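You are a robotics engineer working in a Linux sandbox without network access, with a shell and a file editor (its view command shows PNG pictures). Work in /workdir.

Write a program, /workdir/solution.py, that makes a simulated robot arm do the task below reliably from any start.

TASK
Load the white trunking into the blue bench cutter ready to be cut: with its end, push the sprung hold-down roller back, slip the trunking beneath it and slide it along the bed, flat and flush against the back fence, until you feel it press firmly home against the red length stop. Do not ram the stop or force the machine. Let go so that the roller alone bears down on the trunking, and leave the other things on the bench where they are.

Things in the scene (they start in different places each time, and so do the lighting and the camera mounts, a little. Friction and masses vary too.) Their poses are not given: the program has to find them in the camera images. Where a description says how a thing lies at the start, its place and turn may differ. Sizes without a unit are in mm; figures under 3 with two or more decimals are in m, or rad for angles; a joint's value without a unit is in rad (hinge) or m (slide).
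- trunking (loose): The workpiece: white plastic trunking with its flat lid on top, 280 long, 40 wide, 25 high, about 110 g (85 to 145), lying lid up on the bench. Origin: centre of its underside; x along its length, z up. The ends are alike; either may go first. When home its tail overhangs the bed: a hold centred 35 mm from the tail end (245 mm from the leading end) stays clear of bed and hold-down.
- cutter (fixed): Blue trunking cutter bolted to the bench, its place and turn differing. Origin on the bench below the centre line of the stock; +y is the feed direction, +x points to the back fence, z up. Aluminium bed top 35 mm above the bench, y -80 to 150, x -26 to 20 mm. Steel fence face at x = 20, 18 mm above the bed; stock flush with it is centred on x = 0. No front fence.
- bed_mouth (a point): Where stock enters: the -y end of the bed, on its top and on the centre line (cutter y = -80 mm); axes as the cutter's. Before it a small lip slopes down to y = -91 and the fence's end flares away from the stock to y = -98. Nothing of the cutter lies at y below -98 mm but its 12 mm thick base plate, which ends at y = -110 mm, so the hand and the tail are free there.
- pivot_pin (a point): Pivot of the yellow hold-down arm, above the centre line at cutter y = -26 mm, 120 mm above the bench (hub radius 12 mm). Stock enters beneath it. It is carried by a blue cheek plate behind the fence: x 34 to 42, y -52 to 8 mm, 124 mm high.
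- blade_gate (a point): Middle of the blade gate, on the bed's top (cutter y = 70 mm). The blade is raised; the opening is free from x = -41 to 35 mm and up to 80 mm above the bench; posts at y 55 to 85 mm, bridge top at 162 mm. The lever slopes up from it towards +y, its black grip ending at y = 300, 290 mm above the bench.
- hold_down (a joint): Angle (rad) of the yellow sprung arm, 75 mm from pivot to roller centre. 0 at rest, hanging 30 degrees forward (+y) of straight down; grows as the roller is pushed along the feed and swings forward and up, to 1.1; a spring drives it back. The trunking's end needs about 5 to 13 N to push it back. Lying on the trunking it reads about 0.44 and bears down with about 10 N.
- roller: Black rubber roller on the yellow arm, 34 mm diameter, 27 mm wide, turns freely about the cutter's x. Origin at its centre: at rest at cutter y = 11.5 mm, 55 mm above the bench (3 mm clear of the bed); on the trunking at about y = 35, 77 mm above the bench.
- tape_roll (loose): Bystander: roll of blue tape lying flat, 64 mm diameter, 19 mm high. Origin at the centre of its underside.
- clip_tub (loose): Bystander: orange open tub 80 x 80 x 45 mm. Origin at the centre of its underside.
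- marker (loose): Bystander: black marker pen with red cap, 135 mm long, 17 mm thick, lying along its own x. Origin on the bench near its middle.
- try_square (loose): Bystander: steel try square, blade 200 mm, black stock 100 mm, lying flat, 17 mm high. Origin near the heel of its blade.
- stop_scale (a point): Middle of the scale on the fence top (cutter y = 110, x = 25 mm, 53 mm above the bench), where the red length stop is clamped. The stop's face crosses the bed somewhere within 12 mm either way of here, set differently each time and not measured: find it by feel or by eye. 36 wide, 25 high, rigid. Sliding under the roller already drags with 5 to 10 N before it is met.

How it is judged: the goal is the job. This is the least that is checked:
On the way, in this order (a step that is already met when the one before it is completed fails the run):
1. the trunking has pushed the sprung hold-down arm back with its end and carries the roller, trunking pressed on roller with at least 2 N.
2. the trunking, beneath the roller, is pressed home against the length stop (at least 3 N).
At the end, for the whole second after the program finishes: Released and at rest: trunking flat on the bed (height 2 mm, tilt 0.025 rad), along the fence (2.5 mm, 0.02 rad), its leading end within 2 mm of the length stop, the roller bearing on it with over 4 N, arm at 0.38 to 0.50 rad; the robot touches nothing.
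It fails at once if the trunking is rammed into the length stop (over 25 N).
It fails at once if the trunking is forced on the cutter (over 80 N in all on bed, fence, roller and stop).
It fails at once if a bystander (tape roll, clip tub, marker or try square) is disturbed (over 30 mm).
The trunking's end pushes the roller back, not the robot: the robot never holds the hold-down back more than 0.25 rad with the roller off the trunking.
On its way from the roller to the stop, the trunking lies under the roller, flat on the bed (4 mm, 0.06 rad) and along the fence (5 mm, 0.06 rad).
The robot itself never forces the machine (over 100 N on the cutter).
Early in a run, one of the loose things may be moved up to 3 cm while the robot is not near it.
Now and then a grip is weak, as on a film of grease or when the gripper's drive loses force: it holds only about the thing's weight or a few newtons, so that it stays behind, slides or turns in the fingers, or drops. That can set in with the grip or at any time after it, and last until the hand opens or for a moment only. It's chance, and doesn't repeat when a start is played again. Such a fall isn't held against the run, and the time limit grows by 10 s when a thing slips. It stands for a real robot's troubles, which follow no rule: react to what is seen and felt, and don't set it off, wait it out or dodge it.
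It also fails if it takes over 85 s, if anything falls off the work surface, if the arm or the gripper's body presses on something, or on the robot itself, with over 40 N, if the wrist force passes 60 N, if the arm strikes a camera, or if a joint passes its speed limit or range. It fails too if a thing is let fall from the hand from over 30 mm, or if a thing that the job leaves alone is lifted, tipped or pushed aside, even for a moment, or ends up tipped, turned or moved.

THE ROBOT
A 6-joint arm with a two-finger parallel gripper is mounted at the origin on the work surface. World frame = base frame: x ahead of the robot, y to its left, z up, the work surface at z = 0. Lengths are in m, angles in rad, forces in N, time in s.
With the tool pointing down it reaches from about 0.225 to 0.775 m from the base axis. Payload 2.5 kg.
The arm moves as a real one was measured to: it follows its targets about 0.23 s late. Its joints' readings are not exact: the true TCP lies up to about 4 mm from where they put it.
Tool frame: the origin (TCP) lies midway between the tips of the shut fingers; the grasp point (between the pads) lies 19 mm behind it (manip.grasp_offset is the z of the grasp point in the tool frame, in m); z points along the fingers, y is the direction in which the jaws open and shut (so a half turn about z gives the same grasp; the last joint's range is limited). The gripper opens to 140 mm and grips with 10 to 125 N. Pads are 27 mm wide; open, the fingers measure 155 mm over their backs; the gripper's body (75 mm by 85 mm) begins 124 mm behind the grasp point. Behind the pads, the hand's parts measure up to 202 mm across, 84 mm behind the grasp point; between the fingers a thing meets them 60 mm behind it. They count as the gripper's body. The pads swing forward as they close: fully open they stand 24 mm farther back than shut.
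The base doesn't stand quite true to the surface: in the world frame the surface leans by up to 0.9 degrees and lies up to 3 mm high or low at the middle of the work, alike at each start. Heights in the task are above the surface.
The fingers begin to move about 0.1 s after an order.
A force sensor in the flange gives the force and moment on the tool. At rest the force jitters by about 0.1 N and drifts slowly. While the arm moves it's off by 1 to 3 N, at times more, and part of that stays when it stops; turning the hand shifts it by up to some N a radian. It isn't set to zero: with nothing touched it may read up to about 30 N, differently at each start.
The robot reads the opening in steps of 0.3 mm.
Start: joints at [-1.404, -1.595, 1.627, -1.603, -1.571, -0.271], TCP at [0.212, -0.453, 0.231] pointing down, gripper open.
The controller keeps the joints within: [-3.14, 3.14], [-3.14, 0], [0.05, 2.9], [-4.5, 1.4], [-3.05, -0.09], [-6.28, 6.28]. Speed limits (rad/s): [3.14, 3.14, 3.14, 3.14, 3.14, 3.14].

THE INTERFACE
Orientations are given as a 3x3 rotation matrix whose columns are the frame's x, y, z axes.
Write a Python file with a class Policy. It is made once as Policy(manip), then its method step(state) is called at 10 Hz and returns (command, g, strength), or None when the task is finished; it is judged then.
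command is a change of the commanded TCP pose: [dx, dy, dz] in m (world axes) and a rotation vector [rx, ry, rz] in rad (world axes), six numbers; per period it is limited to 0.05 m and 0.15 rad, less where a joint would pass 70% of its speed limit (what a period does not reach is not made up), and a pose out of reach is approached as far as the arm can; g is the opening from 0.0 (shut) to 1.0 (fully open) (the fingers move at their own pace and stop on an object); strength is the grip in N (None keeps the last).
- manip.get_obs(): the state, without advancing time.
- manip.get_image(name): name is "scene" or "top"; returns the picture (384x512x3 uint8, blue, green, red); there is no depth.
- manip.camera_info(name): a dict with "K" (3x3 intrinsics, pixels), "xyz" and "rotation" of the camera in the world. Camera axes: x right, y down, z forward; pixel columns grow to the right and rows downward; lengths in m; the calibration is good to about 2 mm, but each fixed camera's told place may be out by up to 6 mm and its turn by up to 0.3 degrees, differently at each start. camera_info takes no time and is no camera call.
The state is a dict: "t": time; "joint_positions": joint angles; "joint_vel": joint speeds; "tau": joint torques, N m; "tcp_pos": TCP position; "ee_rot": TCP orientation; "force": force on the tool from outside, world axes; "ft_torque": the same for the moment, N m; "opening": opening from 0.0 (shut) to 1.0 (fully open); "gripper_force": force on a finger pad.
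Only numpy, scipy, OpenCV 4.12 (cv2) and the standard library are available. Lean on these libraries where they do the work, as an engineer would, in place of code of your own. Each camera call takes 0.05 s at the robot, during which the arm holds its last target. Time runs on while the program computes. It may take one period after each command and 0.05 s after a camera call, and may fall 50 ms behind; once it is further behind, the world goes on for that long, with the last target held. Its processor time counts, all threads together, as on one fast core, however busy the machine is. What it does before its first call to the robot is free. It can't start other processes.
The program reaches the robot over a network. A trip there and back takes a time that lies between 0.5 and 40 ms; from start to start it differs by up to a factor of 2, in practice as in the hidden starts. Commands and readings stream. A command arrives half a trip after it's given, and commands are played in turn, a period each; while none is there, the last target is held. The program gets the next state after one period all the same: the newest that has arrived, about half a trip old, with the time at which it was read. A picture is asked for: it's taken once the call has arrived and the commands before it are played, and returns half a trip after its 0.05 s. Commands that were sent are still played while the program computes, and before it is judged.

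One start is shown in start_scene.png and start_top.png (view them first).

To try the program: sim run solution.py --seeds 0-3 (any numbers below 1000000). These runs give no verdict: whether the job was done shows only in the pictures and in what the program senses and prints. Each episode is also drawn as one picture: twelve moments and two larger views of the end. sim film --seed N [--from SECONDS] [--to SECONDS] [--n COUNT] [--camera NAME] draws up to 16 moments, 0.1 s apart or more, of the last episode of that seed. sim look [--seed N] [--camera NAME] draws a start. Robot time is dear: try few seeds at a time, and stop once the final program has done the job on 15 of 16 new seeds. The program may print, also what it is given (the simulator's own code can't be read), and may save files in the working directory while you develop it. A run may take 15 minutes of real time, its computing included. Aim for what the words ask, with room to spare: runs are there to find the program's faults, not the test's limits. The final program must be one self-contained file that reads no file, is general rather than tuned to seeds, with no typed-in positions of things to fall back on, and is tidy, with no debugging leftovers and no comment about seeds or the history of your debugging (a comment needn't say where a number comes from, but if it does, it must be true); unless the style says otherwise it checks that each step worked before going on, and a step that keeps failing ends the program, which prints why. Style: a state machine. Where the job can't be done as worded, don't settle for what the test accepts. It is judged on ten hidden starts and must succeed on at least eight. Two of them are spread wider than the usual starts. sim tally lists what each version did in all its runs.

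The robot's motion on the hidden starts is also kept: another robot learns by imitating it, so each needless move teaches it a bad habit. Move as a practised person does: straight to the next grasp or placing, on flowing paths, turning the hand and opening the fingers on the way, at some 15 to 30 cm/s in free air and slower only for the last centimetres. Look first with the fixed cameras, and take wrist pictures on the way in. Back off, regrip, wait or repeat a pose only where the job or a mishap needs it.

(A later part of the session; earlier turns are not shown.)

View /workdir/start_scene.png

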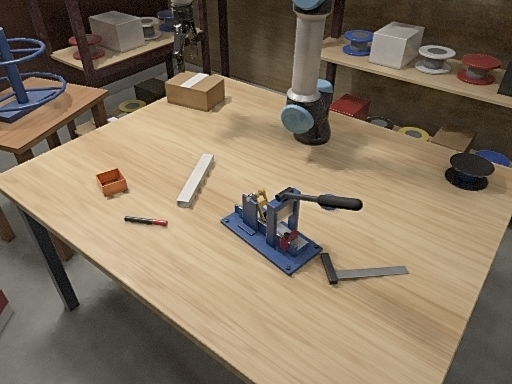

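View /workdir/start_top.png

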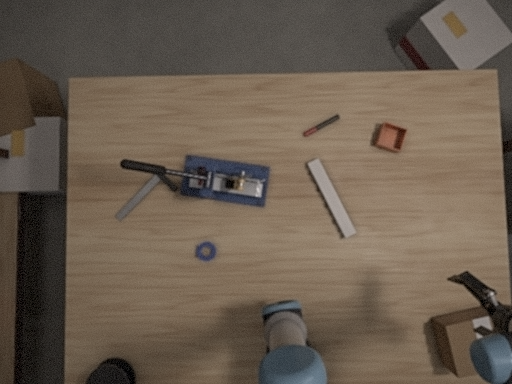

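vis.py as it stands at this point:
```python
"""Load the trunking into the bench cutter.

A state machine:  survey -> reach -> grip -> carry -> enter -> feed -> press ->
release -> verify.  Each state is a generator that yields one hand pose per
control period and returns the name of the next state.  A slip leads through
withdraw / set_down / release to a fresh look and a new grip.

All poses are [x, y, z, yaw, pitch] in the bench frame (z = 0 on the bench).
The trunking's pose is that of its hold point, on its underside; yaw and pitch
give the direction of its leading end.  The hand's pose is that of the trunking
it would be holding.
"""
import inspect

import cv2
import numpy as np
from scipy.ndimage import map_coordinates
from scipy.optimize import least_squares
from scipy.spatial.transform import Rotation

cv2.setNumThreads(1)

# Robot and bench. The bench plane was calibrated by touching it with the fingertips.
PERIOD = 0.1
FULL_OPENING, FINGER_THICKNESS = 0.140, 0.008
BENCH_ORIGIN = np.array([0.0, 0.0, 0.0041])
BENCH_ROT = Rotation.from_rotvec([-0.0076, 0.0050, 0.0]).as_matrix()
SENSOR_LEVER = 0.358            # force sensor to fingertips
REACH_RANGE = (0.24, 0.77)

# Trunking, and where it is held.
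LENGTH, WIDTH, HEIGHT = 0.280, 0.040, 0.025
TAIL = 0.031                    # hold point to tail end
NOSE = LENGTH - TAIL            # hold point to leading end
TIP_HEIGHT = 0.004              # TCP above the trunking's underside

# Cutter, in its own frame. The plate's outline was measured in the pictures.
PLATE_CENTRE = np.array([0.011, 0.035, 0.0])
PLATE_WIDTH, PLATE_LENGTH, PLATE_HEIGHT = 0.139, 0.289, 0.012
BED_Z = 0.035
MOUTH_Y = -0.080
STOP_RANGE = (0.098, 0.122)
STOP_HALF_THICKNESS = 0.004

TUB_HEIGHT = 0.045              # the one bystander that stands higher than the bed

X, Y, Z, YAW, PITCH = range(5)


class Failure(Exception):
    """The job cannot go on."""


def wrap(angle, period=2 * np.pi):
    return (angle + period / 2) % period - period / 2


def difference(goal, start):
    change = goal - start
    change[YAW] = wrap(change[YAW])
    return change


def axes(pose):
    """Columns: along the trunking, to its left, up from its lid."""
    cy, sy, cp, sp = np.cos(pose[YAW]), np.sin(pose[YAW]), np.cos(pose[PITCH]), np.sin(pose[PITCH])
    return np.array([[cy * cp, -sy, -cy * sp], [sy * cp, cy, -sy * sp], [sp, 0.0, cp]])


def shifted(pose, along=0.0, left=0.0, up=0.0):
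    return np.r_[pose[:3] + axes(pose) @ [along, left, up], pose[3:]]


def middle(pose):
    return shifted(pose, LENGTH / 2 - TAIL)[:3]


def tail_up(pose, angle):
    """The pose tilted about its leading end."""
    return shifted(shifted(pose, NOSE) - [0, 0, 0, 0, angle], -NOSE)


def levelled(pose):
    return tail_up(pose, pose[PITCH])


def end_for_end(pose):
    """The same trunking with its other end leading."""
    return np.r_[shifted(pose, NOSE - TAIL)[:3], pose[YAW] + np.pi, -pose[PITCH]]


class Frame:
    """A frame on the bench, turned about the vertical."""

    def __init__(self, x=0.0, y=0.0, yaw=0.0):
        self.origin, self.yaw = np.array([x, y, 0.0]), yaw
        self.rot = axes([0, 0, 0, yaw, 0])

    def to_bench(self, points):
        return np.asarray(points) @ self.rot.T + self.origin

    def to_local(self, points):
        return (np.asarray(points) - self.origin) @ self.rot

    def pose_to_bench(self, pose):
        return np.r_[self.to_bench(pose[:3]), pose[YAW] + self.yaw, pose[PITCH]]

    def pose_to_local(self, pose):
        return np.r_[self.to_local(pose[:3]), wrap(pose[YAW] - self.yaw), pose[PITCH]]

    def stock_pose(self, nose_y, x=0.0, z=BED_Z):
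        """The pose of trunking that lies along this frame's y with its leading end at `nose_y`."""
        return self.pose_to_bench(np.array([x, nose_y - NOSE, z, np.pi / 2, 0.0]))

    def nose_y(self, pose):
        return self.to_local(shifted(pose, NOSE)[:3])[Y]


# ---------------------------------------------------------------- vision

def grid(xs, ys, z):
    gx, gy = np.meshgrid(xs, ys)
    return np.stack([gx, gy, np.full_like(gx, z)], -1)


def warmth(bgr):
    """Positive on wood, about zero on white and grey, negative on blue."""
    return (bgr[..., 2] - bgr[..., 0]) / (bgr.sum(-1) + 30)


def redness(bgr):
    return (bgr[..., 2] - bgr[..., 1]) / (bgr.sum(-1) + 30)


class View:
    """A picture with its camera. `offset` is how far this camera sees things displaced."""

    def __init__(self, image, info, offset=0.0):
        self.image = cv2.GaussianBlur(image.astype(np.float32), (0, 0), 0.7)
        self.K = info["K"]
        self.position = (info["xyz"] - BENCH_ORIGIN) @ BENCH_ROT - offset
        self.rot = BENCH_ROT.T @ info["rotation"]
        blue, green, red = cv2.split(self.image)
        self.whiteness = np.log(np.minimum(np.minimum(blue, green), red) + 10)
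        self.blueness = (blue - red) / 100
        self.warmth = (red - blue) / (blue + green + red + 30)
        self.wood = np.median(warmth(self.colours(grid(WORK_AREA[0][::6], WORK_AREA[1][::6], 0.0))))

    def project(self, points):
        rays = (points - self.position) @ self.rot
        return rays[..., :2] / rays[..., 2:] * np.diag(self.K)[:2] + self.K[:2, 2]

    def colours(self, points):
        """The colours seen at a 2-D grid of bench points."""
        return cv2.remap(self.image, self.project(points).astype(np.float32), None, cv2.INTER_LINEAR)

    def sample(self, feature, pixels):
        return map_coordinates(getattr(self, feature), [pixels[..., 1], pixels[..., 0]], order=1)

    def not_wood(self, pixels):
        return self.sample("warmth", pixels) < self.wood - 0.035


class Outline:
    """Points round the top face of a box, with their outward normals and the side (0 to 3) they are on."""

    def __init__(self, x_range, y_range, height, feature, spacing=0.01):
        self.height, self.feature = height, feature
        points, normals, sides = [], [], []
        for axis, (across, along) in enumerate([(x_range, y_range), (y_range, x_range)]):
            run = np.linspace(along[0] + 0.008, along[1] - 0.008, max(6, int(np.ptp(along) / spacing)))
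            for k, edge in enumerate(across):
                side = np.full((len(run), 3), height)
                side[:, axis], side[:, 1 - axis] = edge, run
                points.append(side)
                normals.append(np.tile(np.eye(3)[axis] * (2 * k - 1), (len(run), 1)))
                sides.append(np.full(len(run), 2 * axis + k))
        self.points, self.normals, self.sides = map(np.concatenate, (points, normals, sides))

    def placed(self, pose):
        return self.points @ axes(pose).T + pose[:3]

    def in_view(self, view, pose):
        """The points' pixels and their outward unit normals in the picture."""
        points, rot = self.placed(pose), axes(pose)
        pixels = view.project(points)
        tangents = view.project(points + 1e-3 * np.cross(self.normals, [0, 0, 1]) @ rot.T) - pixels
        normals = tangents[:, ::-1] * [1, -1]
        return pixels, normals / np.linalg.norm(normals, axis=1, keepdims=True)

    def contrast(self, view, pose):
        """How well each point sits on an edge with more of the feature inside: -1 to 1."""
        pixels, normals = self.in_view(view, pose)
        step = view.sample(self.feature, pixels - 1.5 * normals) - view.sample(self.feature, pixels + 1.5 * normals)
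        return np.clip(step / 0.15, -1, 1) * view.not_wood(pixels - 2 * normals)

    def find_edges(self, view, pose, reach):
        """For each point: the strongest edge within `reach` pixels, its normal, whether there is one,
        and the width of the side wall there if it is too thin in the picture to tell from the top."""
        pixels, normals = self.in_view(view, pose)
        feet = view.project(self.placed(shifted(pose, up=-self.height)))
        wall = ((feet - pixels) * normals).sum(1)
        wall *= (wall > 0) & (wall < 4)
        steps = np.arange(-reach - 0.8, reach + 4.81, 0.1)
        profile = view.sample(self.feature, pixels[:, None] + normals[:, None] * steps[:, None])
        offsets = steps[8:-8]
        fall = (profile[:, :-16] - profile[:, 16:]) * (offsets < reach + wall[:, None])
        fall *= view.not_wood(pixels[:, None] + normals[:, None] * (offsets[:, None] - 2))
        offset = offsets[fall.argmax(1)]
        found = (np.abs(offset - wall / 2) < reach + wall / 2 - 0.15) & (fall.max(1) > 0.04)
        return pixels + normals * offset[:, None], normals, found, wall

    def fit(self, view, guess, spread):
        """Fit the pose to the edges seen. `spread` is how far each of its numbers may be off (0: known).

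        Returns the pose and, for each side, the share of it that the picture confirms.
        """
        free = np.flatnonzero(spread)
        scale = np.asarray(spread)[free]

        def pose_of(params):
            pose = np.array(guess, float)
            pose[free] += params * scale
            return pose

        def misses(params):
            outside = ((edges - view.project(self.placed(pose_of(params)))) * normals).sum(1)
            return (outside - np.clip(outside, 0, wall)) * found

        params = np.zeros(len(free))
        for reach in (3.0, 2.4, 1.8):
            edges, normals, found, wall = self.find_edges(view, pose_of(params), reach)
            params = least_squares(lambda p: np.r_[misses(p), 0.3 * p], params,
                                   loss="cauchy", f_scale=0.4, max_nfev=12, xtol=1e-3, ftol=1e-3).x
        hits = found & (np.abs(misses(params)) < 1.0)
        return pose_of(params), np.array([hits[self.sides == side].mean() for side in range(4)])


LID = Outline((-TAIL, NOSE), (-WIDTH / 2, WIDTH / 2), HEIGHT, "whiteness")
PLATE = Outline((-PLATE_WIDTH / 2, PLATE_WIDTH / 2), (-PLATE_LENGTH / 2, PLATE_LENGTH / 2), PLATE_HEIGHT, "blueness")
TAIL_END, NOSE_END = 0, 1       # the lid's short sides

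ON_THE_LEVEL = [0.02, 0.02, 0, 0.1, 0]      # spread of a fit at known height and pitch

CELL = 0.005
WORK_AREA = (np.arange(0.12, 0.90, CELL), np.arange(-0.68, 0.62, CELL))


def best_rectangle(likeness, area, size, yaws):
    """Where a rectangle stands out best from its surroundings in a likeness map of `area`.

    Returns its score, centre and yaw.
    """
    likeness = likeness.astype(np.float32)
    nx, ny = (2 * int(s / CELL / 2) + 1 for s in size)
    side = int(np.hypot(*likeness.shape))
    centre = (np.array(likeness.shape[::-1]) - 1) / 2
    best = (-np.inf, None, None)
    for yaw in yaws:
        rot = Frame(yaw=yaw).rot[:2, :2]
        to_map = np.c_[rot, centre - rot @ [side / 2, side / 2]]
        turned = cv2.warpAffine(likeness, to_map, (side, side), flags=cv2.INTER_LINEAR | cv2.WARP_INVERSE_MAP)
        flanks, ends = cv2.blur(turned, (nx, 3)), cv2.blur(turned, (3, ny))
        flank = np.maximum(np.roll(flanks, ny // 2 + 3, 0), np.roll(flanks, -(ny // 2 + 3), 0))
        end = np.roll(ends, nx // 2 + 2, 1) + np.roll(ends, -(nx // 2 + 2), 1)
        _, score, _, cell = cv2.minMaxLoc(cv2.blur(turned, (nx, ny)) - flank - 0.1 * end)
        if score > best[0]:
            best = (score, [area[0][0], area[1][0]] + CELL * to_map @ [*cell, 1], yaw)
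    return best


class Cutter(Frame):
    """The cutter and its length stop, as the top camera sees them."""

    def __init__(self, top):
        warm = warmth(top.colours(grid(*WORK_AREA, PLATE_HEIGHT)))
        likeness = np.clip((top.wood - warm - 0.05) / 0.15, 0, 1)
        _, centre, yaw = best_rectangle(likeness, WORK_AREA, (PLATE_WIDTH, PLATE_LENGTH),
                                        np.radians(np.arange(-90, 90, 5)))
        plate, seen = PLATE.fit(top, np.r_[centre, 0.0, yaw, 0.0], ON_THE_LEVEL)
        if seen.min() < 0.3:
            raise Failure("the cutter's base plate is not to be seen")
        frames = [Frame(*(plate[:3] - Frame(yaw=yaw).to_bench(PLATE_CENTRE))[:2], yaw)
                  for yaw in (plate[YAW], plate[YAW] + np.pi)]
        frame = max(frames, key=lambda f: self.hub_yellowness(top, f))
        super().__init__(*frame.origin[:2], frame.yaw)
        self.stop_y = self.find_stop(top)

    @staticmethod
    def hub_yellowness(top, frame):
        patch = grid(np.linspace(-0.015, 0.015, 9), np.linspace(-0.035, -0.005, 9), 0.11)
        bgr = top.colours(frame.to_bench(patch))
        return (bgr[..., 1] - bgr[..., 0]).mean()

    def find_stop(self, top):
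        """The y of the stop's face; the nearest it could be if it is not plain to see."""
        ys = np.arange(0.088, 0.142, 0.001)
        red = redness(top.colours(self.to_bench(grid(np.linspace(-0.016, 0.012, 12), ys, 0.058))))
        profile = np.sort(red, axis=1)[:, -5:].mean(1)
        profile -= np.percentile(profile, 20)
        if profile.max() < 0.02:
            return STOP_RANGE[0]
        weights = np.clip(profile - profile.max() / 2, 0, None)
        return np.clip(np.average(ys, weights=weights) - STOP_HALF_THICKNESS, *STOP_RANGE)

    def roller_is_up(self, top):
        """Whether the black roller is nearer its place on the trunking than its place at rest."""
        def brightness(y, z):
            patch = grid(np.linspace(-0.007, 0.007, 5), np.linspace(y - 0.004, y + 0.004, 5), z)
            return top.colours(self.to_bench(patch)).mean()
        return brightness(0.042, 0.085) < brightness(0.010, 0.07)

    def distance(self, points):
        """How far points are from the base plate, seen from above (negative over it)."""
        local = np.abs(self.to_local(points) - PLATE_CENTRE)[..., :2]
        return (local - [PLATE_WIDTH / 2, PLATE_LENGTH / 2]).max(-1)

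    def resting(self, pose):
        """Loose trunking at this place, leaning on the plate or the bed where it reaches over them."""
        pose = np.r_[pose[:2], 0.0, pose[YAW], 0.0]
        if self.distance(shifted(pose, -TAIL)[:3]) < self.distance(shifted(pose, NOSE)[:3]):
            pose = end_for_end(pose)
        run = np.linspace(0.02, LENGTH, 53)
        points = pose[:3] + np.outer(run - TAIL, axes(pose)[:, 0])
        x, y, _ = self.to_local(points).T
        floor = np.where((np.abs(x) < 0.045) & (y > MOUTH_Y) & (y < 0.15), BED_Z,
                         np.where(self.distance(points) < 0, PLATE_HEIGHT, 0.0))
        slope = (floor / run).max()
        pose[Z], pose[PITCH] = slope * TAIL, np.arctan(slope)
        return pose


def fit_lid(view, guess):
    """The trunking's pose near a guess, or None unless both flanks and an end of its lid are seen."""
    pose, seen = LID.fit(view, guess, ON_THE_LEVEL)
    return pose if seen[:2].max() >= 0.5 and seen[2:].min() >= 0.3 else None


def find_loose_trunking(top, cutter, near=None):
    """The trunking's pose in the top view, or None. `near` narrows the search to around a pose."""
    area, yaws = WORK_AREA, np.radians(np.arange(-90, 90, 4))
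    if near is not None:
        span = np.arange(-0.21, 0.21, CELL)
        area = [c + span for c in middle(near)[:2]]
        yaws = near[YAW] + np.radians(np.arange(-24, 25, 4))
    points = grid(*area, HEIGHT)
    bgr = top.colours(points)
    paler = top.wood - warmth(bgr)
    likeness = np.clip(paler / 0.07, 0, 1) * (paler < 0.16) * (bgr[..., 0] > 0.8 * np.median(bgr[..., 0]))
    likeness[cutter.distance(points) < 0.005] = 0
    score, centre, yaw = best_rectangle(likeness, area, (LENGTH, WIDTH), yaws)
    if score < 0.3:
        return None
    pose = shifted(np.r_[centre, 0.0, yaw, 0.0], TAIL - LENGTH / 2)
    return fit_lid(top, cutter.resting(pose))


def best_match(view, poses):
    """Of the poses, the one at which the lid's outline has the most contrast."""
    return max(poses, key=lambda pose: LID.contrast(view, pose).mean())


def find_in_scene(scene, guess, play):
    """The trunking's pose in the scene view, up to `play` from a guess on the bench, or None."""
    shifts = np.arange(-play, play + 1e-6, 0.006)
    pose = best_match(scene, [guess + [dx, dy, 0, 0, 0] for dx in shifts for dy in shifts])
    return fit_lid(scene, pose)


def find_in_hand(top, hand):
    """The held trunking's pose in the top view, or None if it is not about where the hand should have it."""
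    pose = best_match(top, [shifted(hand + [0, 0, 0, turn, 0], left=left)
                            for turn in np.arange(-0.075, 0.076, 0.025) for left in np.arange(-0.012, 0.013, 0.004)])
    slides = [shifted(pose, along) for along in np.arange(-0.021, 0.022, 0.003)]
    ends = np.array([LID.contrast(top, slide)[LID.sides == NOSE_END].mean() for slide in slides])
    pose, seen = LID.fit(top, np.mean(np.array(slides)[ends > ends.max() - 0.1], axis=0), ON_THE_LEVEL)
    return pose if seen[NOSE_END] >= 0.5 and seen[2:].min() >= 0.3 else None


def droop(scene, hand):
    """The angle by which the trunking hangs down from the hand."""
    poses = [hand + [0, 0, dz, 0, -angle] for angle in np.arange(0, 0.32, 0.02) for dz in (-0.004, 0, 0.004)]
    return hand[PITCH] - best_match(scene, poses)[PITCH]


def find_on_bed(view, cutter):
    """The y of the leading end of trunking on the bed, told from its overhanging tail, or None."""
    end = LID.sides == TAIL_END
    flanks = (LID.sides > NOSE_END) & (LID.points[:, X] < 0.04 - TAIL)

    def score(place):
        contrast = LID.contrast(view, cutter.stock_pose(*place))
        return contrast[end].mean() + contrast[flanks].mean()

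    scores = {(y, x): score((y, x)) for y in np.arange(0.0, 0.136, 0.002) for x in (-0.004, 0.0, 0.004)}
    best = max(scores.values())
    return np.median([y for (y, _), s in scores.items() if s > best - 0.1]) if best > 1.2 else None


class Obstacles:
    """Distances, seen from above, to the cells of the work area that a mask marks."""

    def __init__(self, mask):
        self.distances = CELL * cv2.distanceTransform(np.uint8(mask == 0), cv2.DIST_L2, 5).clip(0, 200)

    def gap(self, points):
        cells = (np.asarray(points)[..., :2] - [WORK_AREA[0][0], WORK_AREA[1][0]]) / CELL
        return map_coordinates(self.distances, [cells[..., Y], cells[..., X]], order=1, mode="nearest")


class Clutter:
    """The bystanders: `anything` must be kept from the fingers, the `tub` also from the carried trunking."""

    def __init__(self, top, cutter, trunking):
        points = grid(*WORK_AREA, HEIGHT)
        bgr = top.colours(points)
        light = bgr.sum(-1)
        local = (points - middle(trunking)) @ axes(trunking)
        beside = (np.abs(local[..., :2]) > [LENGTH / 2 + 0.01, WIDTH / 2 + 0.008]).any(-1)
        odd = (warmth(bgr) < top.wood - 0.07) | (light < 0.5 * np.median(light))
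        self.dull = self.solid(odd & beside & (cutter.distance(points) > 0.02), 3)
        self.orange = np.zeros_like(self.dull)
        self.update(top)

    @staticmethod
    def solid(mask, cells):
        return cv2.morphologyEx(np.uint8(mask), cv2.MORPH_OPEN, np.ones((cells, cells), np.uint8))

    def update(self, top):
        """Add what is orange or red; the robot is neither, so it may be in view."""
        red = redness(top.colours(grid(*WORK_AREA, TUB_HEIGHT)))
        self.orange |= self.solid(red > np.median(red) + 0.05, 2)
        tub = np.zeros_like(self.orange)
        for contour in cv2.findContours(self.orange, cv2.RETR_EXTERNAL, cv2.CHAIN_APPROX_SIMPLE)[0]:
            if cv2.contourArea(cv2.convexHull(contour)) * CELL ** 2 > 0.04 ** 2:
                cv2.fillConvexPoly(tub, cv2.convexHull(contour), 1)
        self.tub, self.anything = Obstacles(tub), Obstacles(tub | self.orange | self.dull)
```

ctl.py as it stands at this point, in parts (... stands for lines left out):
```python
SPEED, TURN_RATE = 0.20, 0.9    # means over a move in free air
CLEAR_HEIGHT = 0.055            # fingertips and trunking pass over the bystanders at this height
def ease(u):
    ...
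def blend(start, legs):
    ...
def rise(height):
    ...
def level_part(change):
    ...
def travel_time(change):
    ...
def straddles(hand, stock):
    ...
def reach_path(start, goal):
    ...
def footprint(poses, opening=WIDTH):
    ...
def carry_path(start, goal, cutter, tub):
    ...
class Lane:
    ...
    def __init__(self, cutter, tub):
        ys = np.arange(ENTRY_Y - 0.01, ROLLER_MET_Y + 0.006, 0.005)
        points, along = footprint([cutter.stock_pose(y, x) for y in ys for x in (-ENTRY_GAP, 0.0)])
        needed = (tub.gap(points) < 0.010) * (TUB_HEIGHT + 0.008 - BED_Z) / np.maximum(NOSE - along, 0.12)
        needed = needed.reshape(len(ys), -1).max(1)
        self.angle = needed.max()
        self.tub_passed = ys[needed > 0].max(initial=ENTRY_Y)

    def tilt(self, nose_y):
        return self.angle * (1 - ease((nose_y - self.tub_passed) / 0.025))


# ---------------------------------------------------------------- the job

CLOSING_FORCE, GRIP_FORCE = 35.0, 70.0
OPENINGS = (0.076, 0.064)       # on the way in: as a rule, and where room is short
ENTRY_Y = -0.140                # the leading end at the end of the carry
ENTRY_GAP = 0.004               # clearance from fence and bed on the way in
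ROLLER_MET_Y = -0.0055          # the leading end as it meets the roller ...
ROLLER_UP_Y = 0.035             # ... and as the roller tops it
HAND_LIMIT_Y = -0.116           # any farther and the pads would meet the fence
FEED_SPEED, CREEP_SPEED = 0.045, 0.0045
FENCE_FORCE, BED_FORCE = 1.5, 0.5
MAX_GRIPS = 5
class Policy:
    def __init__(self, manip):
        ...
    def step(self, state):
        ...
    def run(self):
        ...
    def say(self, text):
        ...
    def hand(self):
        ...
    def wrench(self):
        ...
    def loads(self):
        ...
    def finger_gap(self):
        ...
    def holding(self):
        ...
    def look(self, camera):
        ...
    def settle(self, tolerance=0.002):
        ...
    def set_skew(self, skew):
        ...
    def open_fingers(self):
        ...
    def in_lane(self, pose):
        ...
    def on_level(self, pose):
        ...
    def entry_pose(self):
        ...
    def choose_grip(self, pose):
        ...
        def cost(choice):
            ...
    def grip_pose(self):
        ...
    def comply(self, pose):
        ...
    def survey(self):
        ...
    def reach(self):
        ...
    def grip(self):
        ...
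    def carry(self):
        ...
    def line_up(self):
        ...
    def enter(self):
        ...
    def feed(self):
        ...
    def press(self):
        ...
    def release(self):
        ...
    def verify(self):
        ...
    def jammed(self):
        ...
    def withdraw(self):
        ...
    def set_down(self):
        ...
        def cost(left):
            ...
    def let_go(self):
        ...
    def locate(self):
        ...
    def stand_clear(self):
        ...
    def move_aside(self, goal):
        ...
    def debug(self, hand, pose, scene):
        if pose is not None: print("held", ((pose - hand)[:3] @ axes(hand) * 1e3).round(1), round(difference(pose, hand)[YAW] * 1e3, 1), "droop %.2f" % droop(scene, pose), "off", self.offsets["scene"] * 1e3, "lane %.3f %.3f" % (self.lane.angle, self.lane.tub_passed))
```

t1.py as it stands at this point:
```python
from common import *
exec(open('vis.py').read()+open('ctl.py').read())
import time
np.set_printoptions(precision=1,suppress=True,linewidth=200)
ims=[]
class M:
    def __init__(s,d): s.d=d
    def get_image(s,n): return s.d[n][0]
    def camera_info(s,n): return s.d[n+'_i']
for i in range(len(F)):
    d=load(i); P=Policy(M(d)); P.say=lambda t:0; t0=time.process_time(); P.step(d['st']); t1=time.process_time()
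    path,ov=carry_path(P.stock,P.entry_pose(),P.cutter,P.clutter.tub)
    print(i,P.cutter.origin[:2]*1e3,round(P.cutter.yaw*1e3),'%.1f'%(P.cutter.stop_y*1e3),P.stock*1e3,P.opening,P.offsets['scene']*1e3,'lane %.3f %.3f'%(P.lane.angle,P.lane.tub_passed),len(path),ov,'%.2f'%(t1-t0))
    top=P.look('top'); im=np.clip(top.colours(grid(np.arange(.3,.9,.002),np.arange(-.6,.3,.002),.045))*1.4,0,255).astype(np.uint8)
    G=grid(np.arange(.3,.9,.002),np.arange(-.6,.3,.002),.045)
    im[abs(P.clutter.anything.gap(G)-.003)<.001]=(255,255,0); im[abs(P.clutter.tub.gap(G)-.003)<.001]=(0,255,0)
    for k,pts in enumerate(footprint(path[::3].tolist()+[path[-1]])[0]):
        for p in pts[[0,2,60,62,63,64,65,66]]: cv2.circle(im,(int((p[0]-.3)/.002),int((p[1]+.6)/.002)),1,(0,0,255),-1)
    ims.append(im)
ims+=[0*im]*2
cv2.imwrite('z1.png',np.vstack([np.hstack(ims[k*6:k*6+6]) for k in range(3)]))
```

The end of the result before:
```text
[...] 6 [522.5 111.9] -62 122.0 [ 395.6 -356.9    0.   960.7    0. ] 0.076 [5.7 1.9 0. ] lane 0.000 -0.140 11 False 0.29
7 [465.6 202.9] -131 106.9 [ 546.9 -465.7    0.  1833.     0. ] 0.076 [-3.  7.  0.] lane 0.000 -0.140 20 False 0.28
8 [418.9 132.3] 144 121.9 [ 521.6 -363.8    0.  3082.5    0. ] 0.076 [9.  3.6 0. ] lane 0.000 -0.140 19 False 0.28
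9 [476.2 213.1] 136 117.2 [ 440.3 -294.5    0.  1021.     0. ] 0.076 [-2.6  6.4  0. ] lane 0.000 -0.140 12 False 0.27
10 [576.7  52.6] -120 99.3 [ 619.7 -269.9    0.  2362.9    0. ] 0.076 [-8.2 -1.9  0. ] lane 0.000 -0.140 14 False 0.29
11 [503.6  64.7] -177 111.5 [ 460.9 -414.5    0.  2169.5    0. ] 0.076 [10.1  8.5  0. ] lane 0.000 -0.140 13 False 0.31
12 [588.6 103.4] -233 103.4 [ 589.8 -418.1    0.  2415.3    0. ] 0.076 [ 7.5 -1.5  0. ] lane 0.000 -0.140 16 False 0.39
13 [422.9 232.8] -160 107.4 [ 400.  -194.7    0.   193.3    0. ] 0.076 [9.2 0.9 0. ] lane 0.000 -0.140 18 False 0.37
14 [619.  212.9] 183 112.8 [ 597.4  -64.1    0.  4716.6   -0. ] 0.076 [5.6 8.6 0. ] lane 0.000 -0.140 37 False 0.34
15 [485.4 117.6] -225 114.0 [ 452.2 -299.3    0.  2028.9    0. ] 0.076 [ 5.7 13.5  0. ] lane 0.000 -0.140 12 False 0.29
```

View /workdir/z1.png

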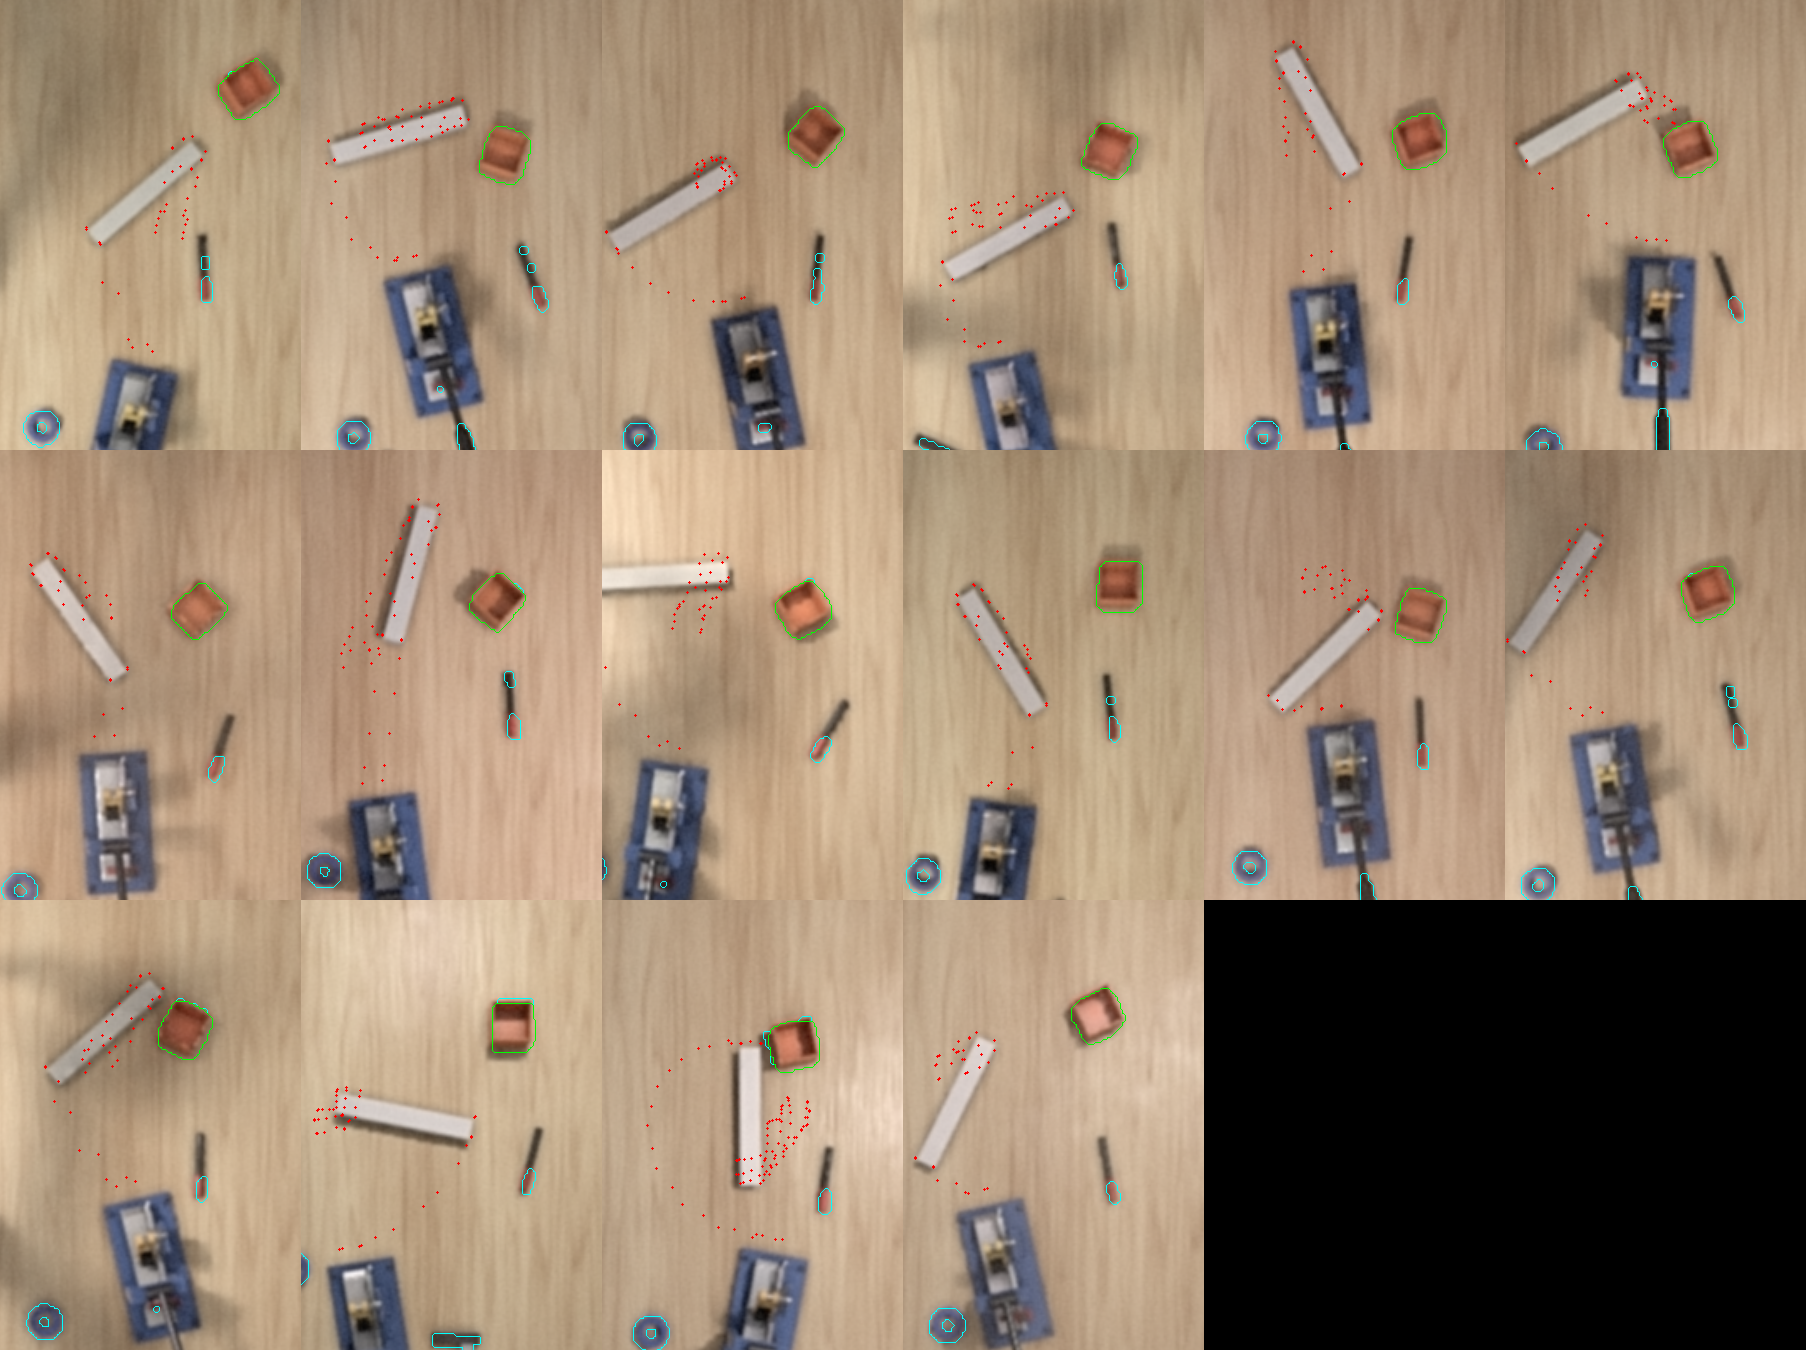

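```bash
cd /workdir; python3 - <<'E'
def rep(s,a,b):
    assert s.count(a)==1,(s.count(a),a); return s.replace(a,b)
s=open('vis.py').read()
s=rep(s,"(light < 0.5 * np.median(light))\n        self.dull = self.solid(odd & beside & (cutter.distance(points) > 0.02), 3)","(light < 0.55 * np.median(light))\n        self.dull = self.solid(odd & beside & (cutter.distance(points) > 0.02), 2)")
s=rep(s,'''        self.tub, self.anything = Obstacles(tub), Obstacles(tub | self.orange | self.dull)
''','''        self.anything = Obstacles(tub | self.orange | self.dull)
        # The outline includes the wall that faces the camera; keep only the cells whose foot is in it too.
        feet = top.position + (points - top.position) * (1 - TUB_HEIGHT / top.position[Z])
        self.tub = Obstacles(tub & (Obstacles(tub).gap(feet) < CELL / 2))
''')
s=rep(s,"        red = redness(top.colours(grid(*WORK_AREA, TUB_HEIGHT)))","        points = grid(*WORK_AREA, TUB_HEIGHT)\n        red = redness(top.colours(points))")
s=rep(s,"cv2.morphologyEx(np.uint8(mask), cv2.MORPH_OPEN, np.ones((cells, cells), np.uint8))","np.uint8(binary_opening(mask, np.ones((2, 2))))")
s=s.replace("def solid(mask, cells)","def solid(mask)").replace("> 0.02), 2)","> 0.02))").replace("+ 0.05, 2)","+ 0.05)").replace("import map_coordinates","import binary_opening, map_coordinates")
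open('vis.py','w').write(s)
s=open('ctl.py').read()
a=s.index("        ys = np.arange(ENTRY_Y - 0.01"); b=s.index('# ---------------------------------------------------------------- the job')
s=s[:a]+'''        self.ys = np.arange(ENTRY_Y, 0.0121, 0.004)
        points, along = footprint([cutter.stock_pose(y, x) for y in self.ys for x in (-ENTRY_GAP, 0.0)])
        needed = (tub.gap(points) < 0.009) * (TUB_HEIGHT + 0.007 - BED_Z) / np.maximum(NOSE - along, 0.11)
        needed = np.maximum.accumulate(needed.reshape(len(self.ys), -1).max(1)[::-1])[::-1]
        # Level out gradually, and before the roller rides up.
        self.tilts = np.minimum(needed, 0.016 * np.arange(len(needed))[::-1])
        for k in range(1, len(needed)):
            self.tilts[k] = max(self.tilts[k], self.tilts[k - 1] - 0.016)

    def tilt(self, nose_y):
        return np.interp(nose_y, self.ys, self.tilts)


'''+s[b:]
s=rep(s,'"lane %.3f %.3f" % (self.lane.angle, self.lane.tub_passed)','"lane", self.lane.tilts[::6]')
open('ctl.py','w').write(s)
E
sed -i "s/'lane %.3f %.3f'%(P.lane.angle,P.lane.tub_passed)/(P.lane.tilts[::3]*1e3 if P.lane.tilts.max() else 0)/" t1.py; python3 t1.py | sed -n '6p;15p'
cat vis.py ctl.py hook.py > dev.py; sim run dev.py --seeds 1-4
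```

View /workdir/z1.png

```text
5 [600.7  18.7] 41 100.7 [ 547.9 -420.9    0.  2619.2    0. ] 0.076 [ 5.8 10.3  0. ] [110.4 101.2  93.4  86.7  81.   81.   75.9  72.3  67.5  64.6  64.6  44.7   0. ] 19 True 0.48
14 [619.  212.9] 183 112.8 [ 597.4  -64.1    0.  4716.6   -0. ] 0.076 [5.6 8.6 0. ] 0 37 False 0.47
seed 1: ran (24.17 s, 0.1 s of it while the program computed)
  peaks (forces smoothed over 0.04 s; joint_speed as a share of its limit): {'wrist_N': 14.64, 'joint_speed': 0.38}
  printed:
    held [ 5.8  0.1 -0. ] 18.9 droop 0.00 off [15.31  2.34  0.  ] lane [0. 0. 0. 0. 0. 0. 0.]
    survey@0.0 reach@0.0 grip@4.0 carry@4.3 line_up@5.6 enter@6.1 the trunking did not find its way onto the bed@8.3
    held [-21.4  -0.3   0. ] 7.7 droop 0.00 off [15.31  2.34  0.  ] lane [0. 0. 0. 0. 0. 0. 0.]
    withdraw@8.3 set_down@9.3 let_go@10.5 locate@11.0 reach@11.0 grip@11.8 carry@12.1 line_up@13.1 enter@13.6 feed@16.8 press@21.3 release@21.6
    verify True 0.109 0.10717003852889818
    verify@22.7 the trunking is loaded@22.7
    fence x 0.1 at y -43 | roller y -0.2 peak 9.2 | drag 5.9 | stop seen 107.2 felt 107.6 push 13.3 | end x 0.9 z 36.0 yaw -2.2 loads [6.59 1.03 1.86 0.32] grips 2
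    logs/run1799216700834676828.pkl
seed 2: ran (17.38 s, 0.12 s of it while the program computed)
  peaks (forces smoothed over 0.04 s; joint_speed as a share of its limit): {'wrist_N': 14.07, 'joint_speed': 0.39}
  printed:
    held [ 5.2 -2.5 -0. ] 3.6 droop 0.00 off [-0.98  9.43  0.  ] lane [0. 0. 0. 0. 0. 0. 0.]
    survey@0.0 reach@0.0 reach@2.1 grip@3.6 carry@3.9 line_up@5.7 enter@6.2 feed@8.8 press@14.5 release@14.8
    verify True 0.11 0.11040736362721834
    verify@15.9 the trunking is loaded@15.9
    fence x 0.1 at y -44 | roller y 0.3 peak 14.2 | drag 6.3 | stop seen 110.4 felt 116.1 push 13.1 | end x -0.5 z 35.9 yaw -5.7 loads [6.68 0.74 2.72 0.4 ] grips 1
    logs/run1799216700793278302.pkl
seed 3: ran (16.46 s, 0.12 s of it while the program computed)
  peaks (forces smoothed over 0.04 s; joint_speed as a share of its limit): {'wrist_N': 15.8, 'joint_speed': 0.47}
  printed:
    held [ 2.8 -1.9 -0. ] -13.0 droop 0.00 off [ 5.95 10.45  0.  ] lane [0.11 0.09 0.08 0.08 0.07 0.06 0.  ]
    survey@0.0 reach@0.0 grip@3.0 carry@3.4 line_up@5.3 enter@5.8 feed@8.5 press@13.6 release@13.9
    verify True 0.1 0.10074229865876105
    verify@15.0 the trunking is loaded@15.0
    fence x 0.5 at y -37 | roller y -1.4 peak 10.3 | drag 6.1 | stop seen 100.7 felt 104.4 push 15.2 | end x 1.0 z 35.6 yaw -1.3 loads [7.   1.01 2.33 0.37] grips 1
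    logs/run1799216700796640895.pkl
seed 4: stopped at 14.54 s: the force at the wrist passed 60 N (14.54 s, 0.1 s of it while the program computed)
  peaks (forces smoothed over 0.04 s; joint_speed as a share of its limit): {'wrist_N': 63.98, 'joint_speed': 0.36}
  printed:
    held [-23.5   4.   -0. ] -1.5 droop 0.02 off [-5.14 -5.93  0.  ] lane [0. 0. 0. 0. 0. 0. 0.]
    survey@0.0 reach@0.0 reach@2.5 grip@4.0 carry@4.3 line_up@6.2 enter@6.7 feed@9.9 press@14.0 release@14.3
seed 1 drawn, picture: /workdir/pics/film_28_1.png
seed 2 drawn, picture: /workdir/pics/film_28_2.png
seed 3 drawn, picture: /workdir/pics/film_28_3.png
seed 4 drawn, picture: /workdir/pics/film_28_4.png
4 run
```

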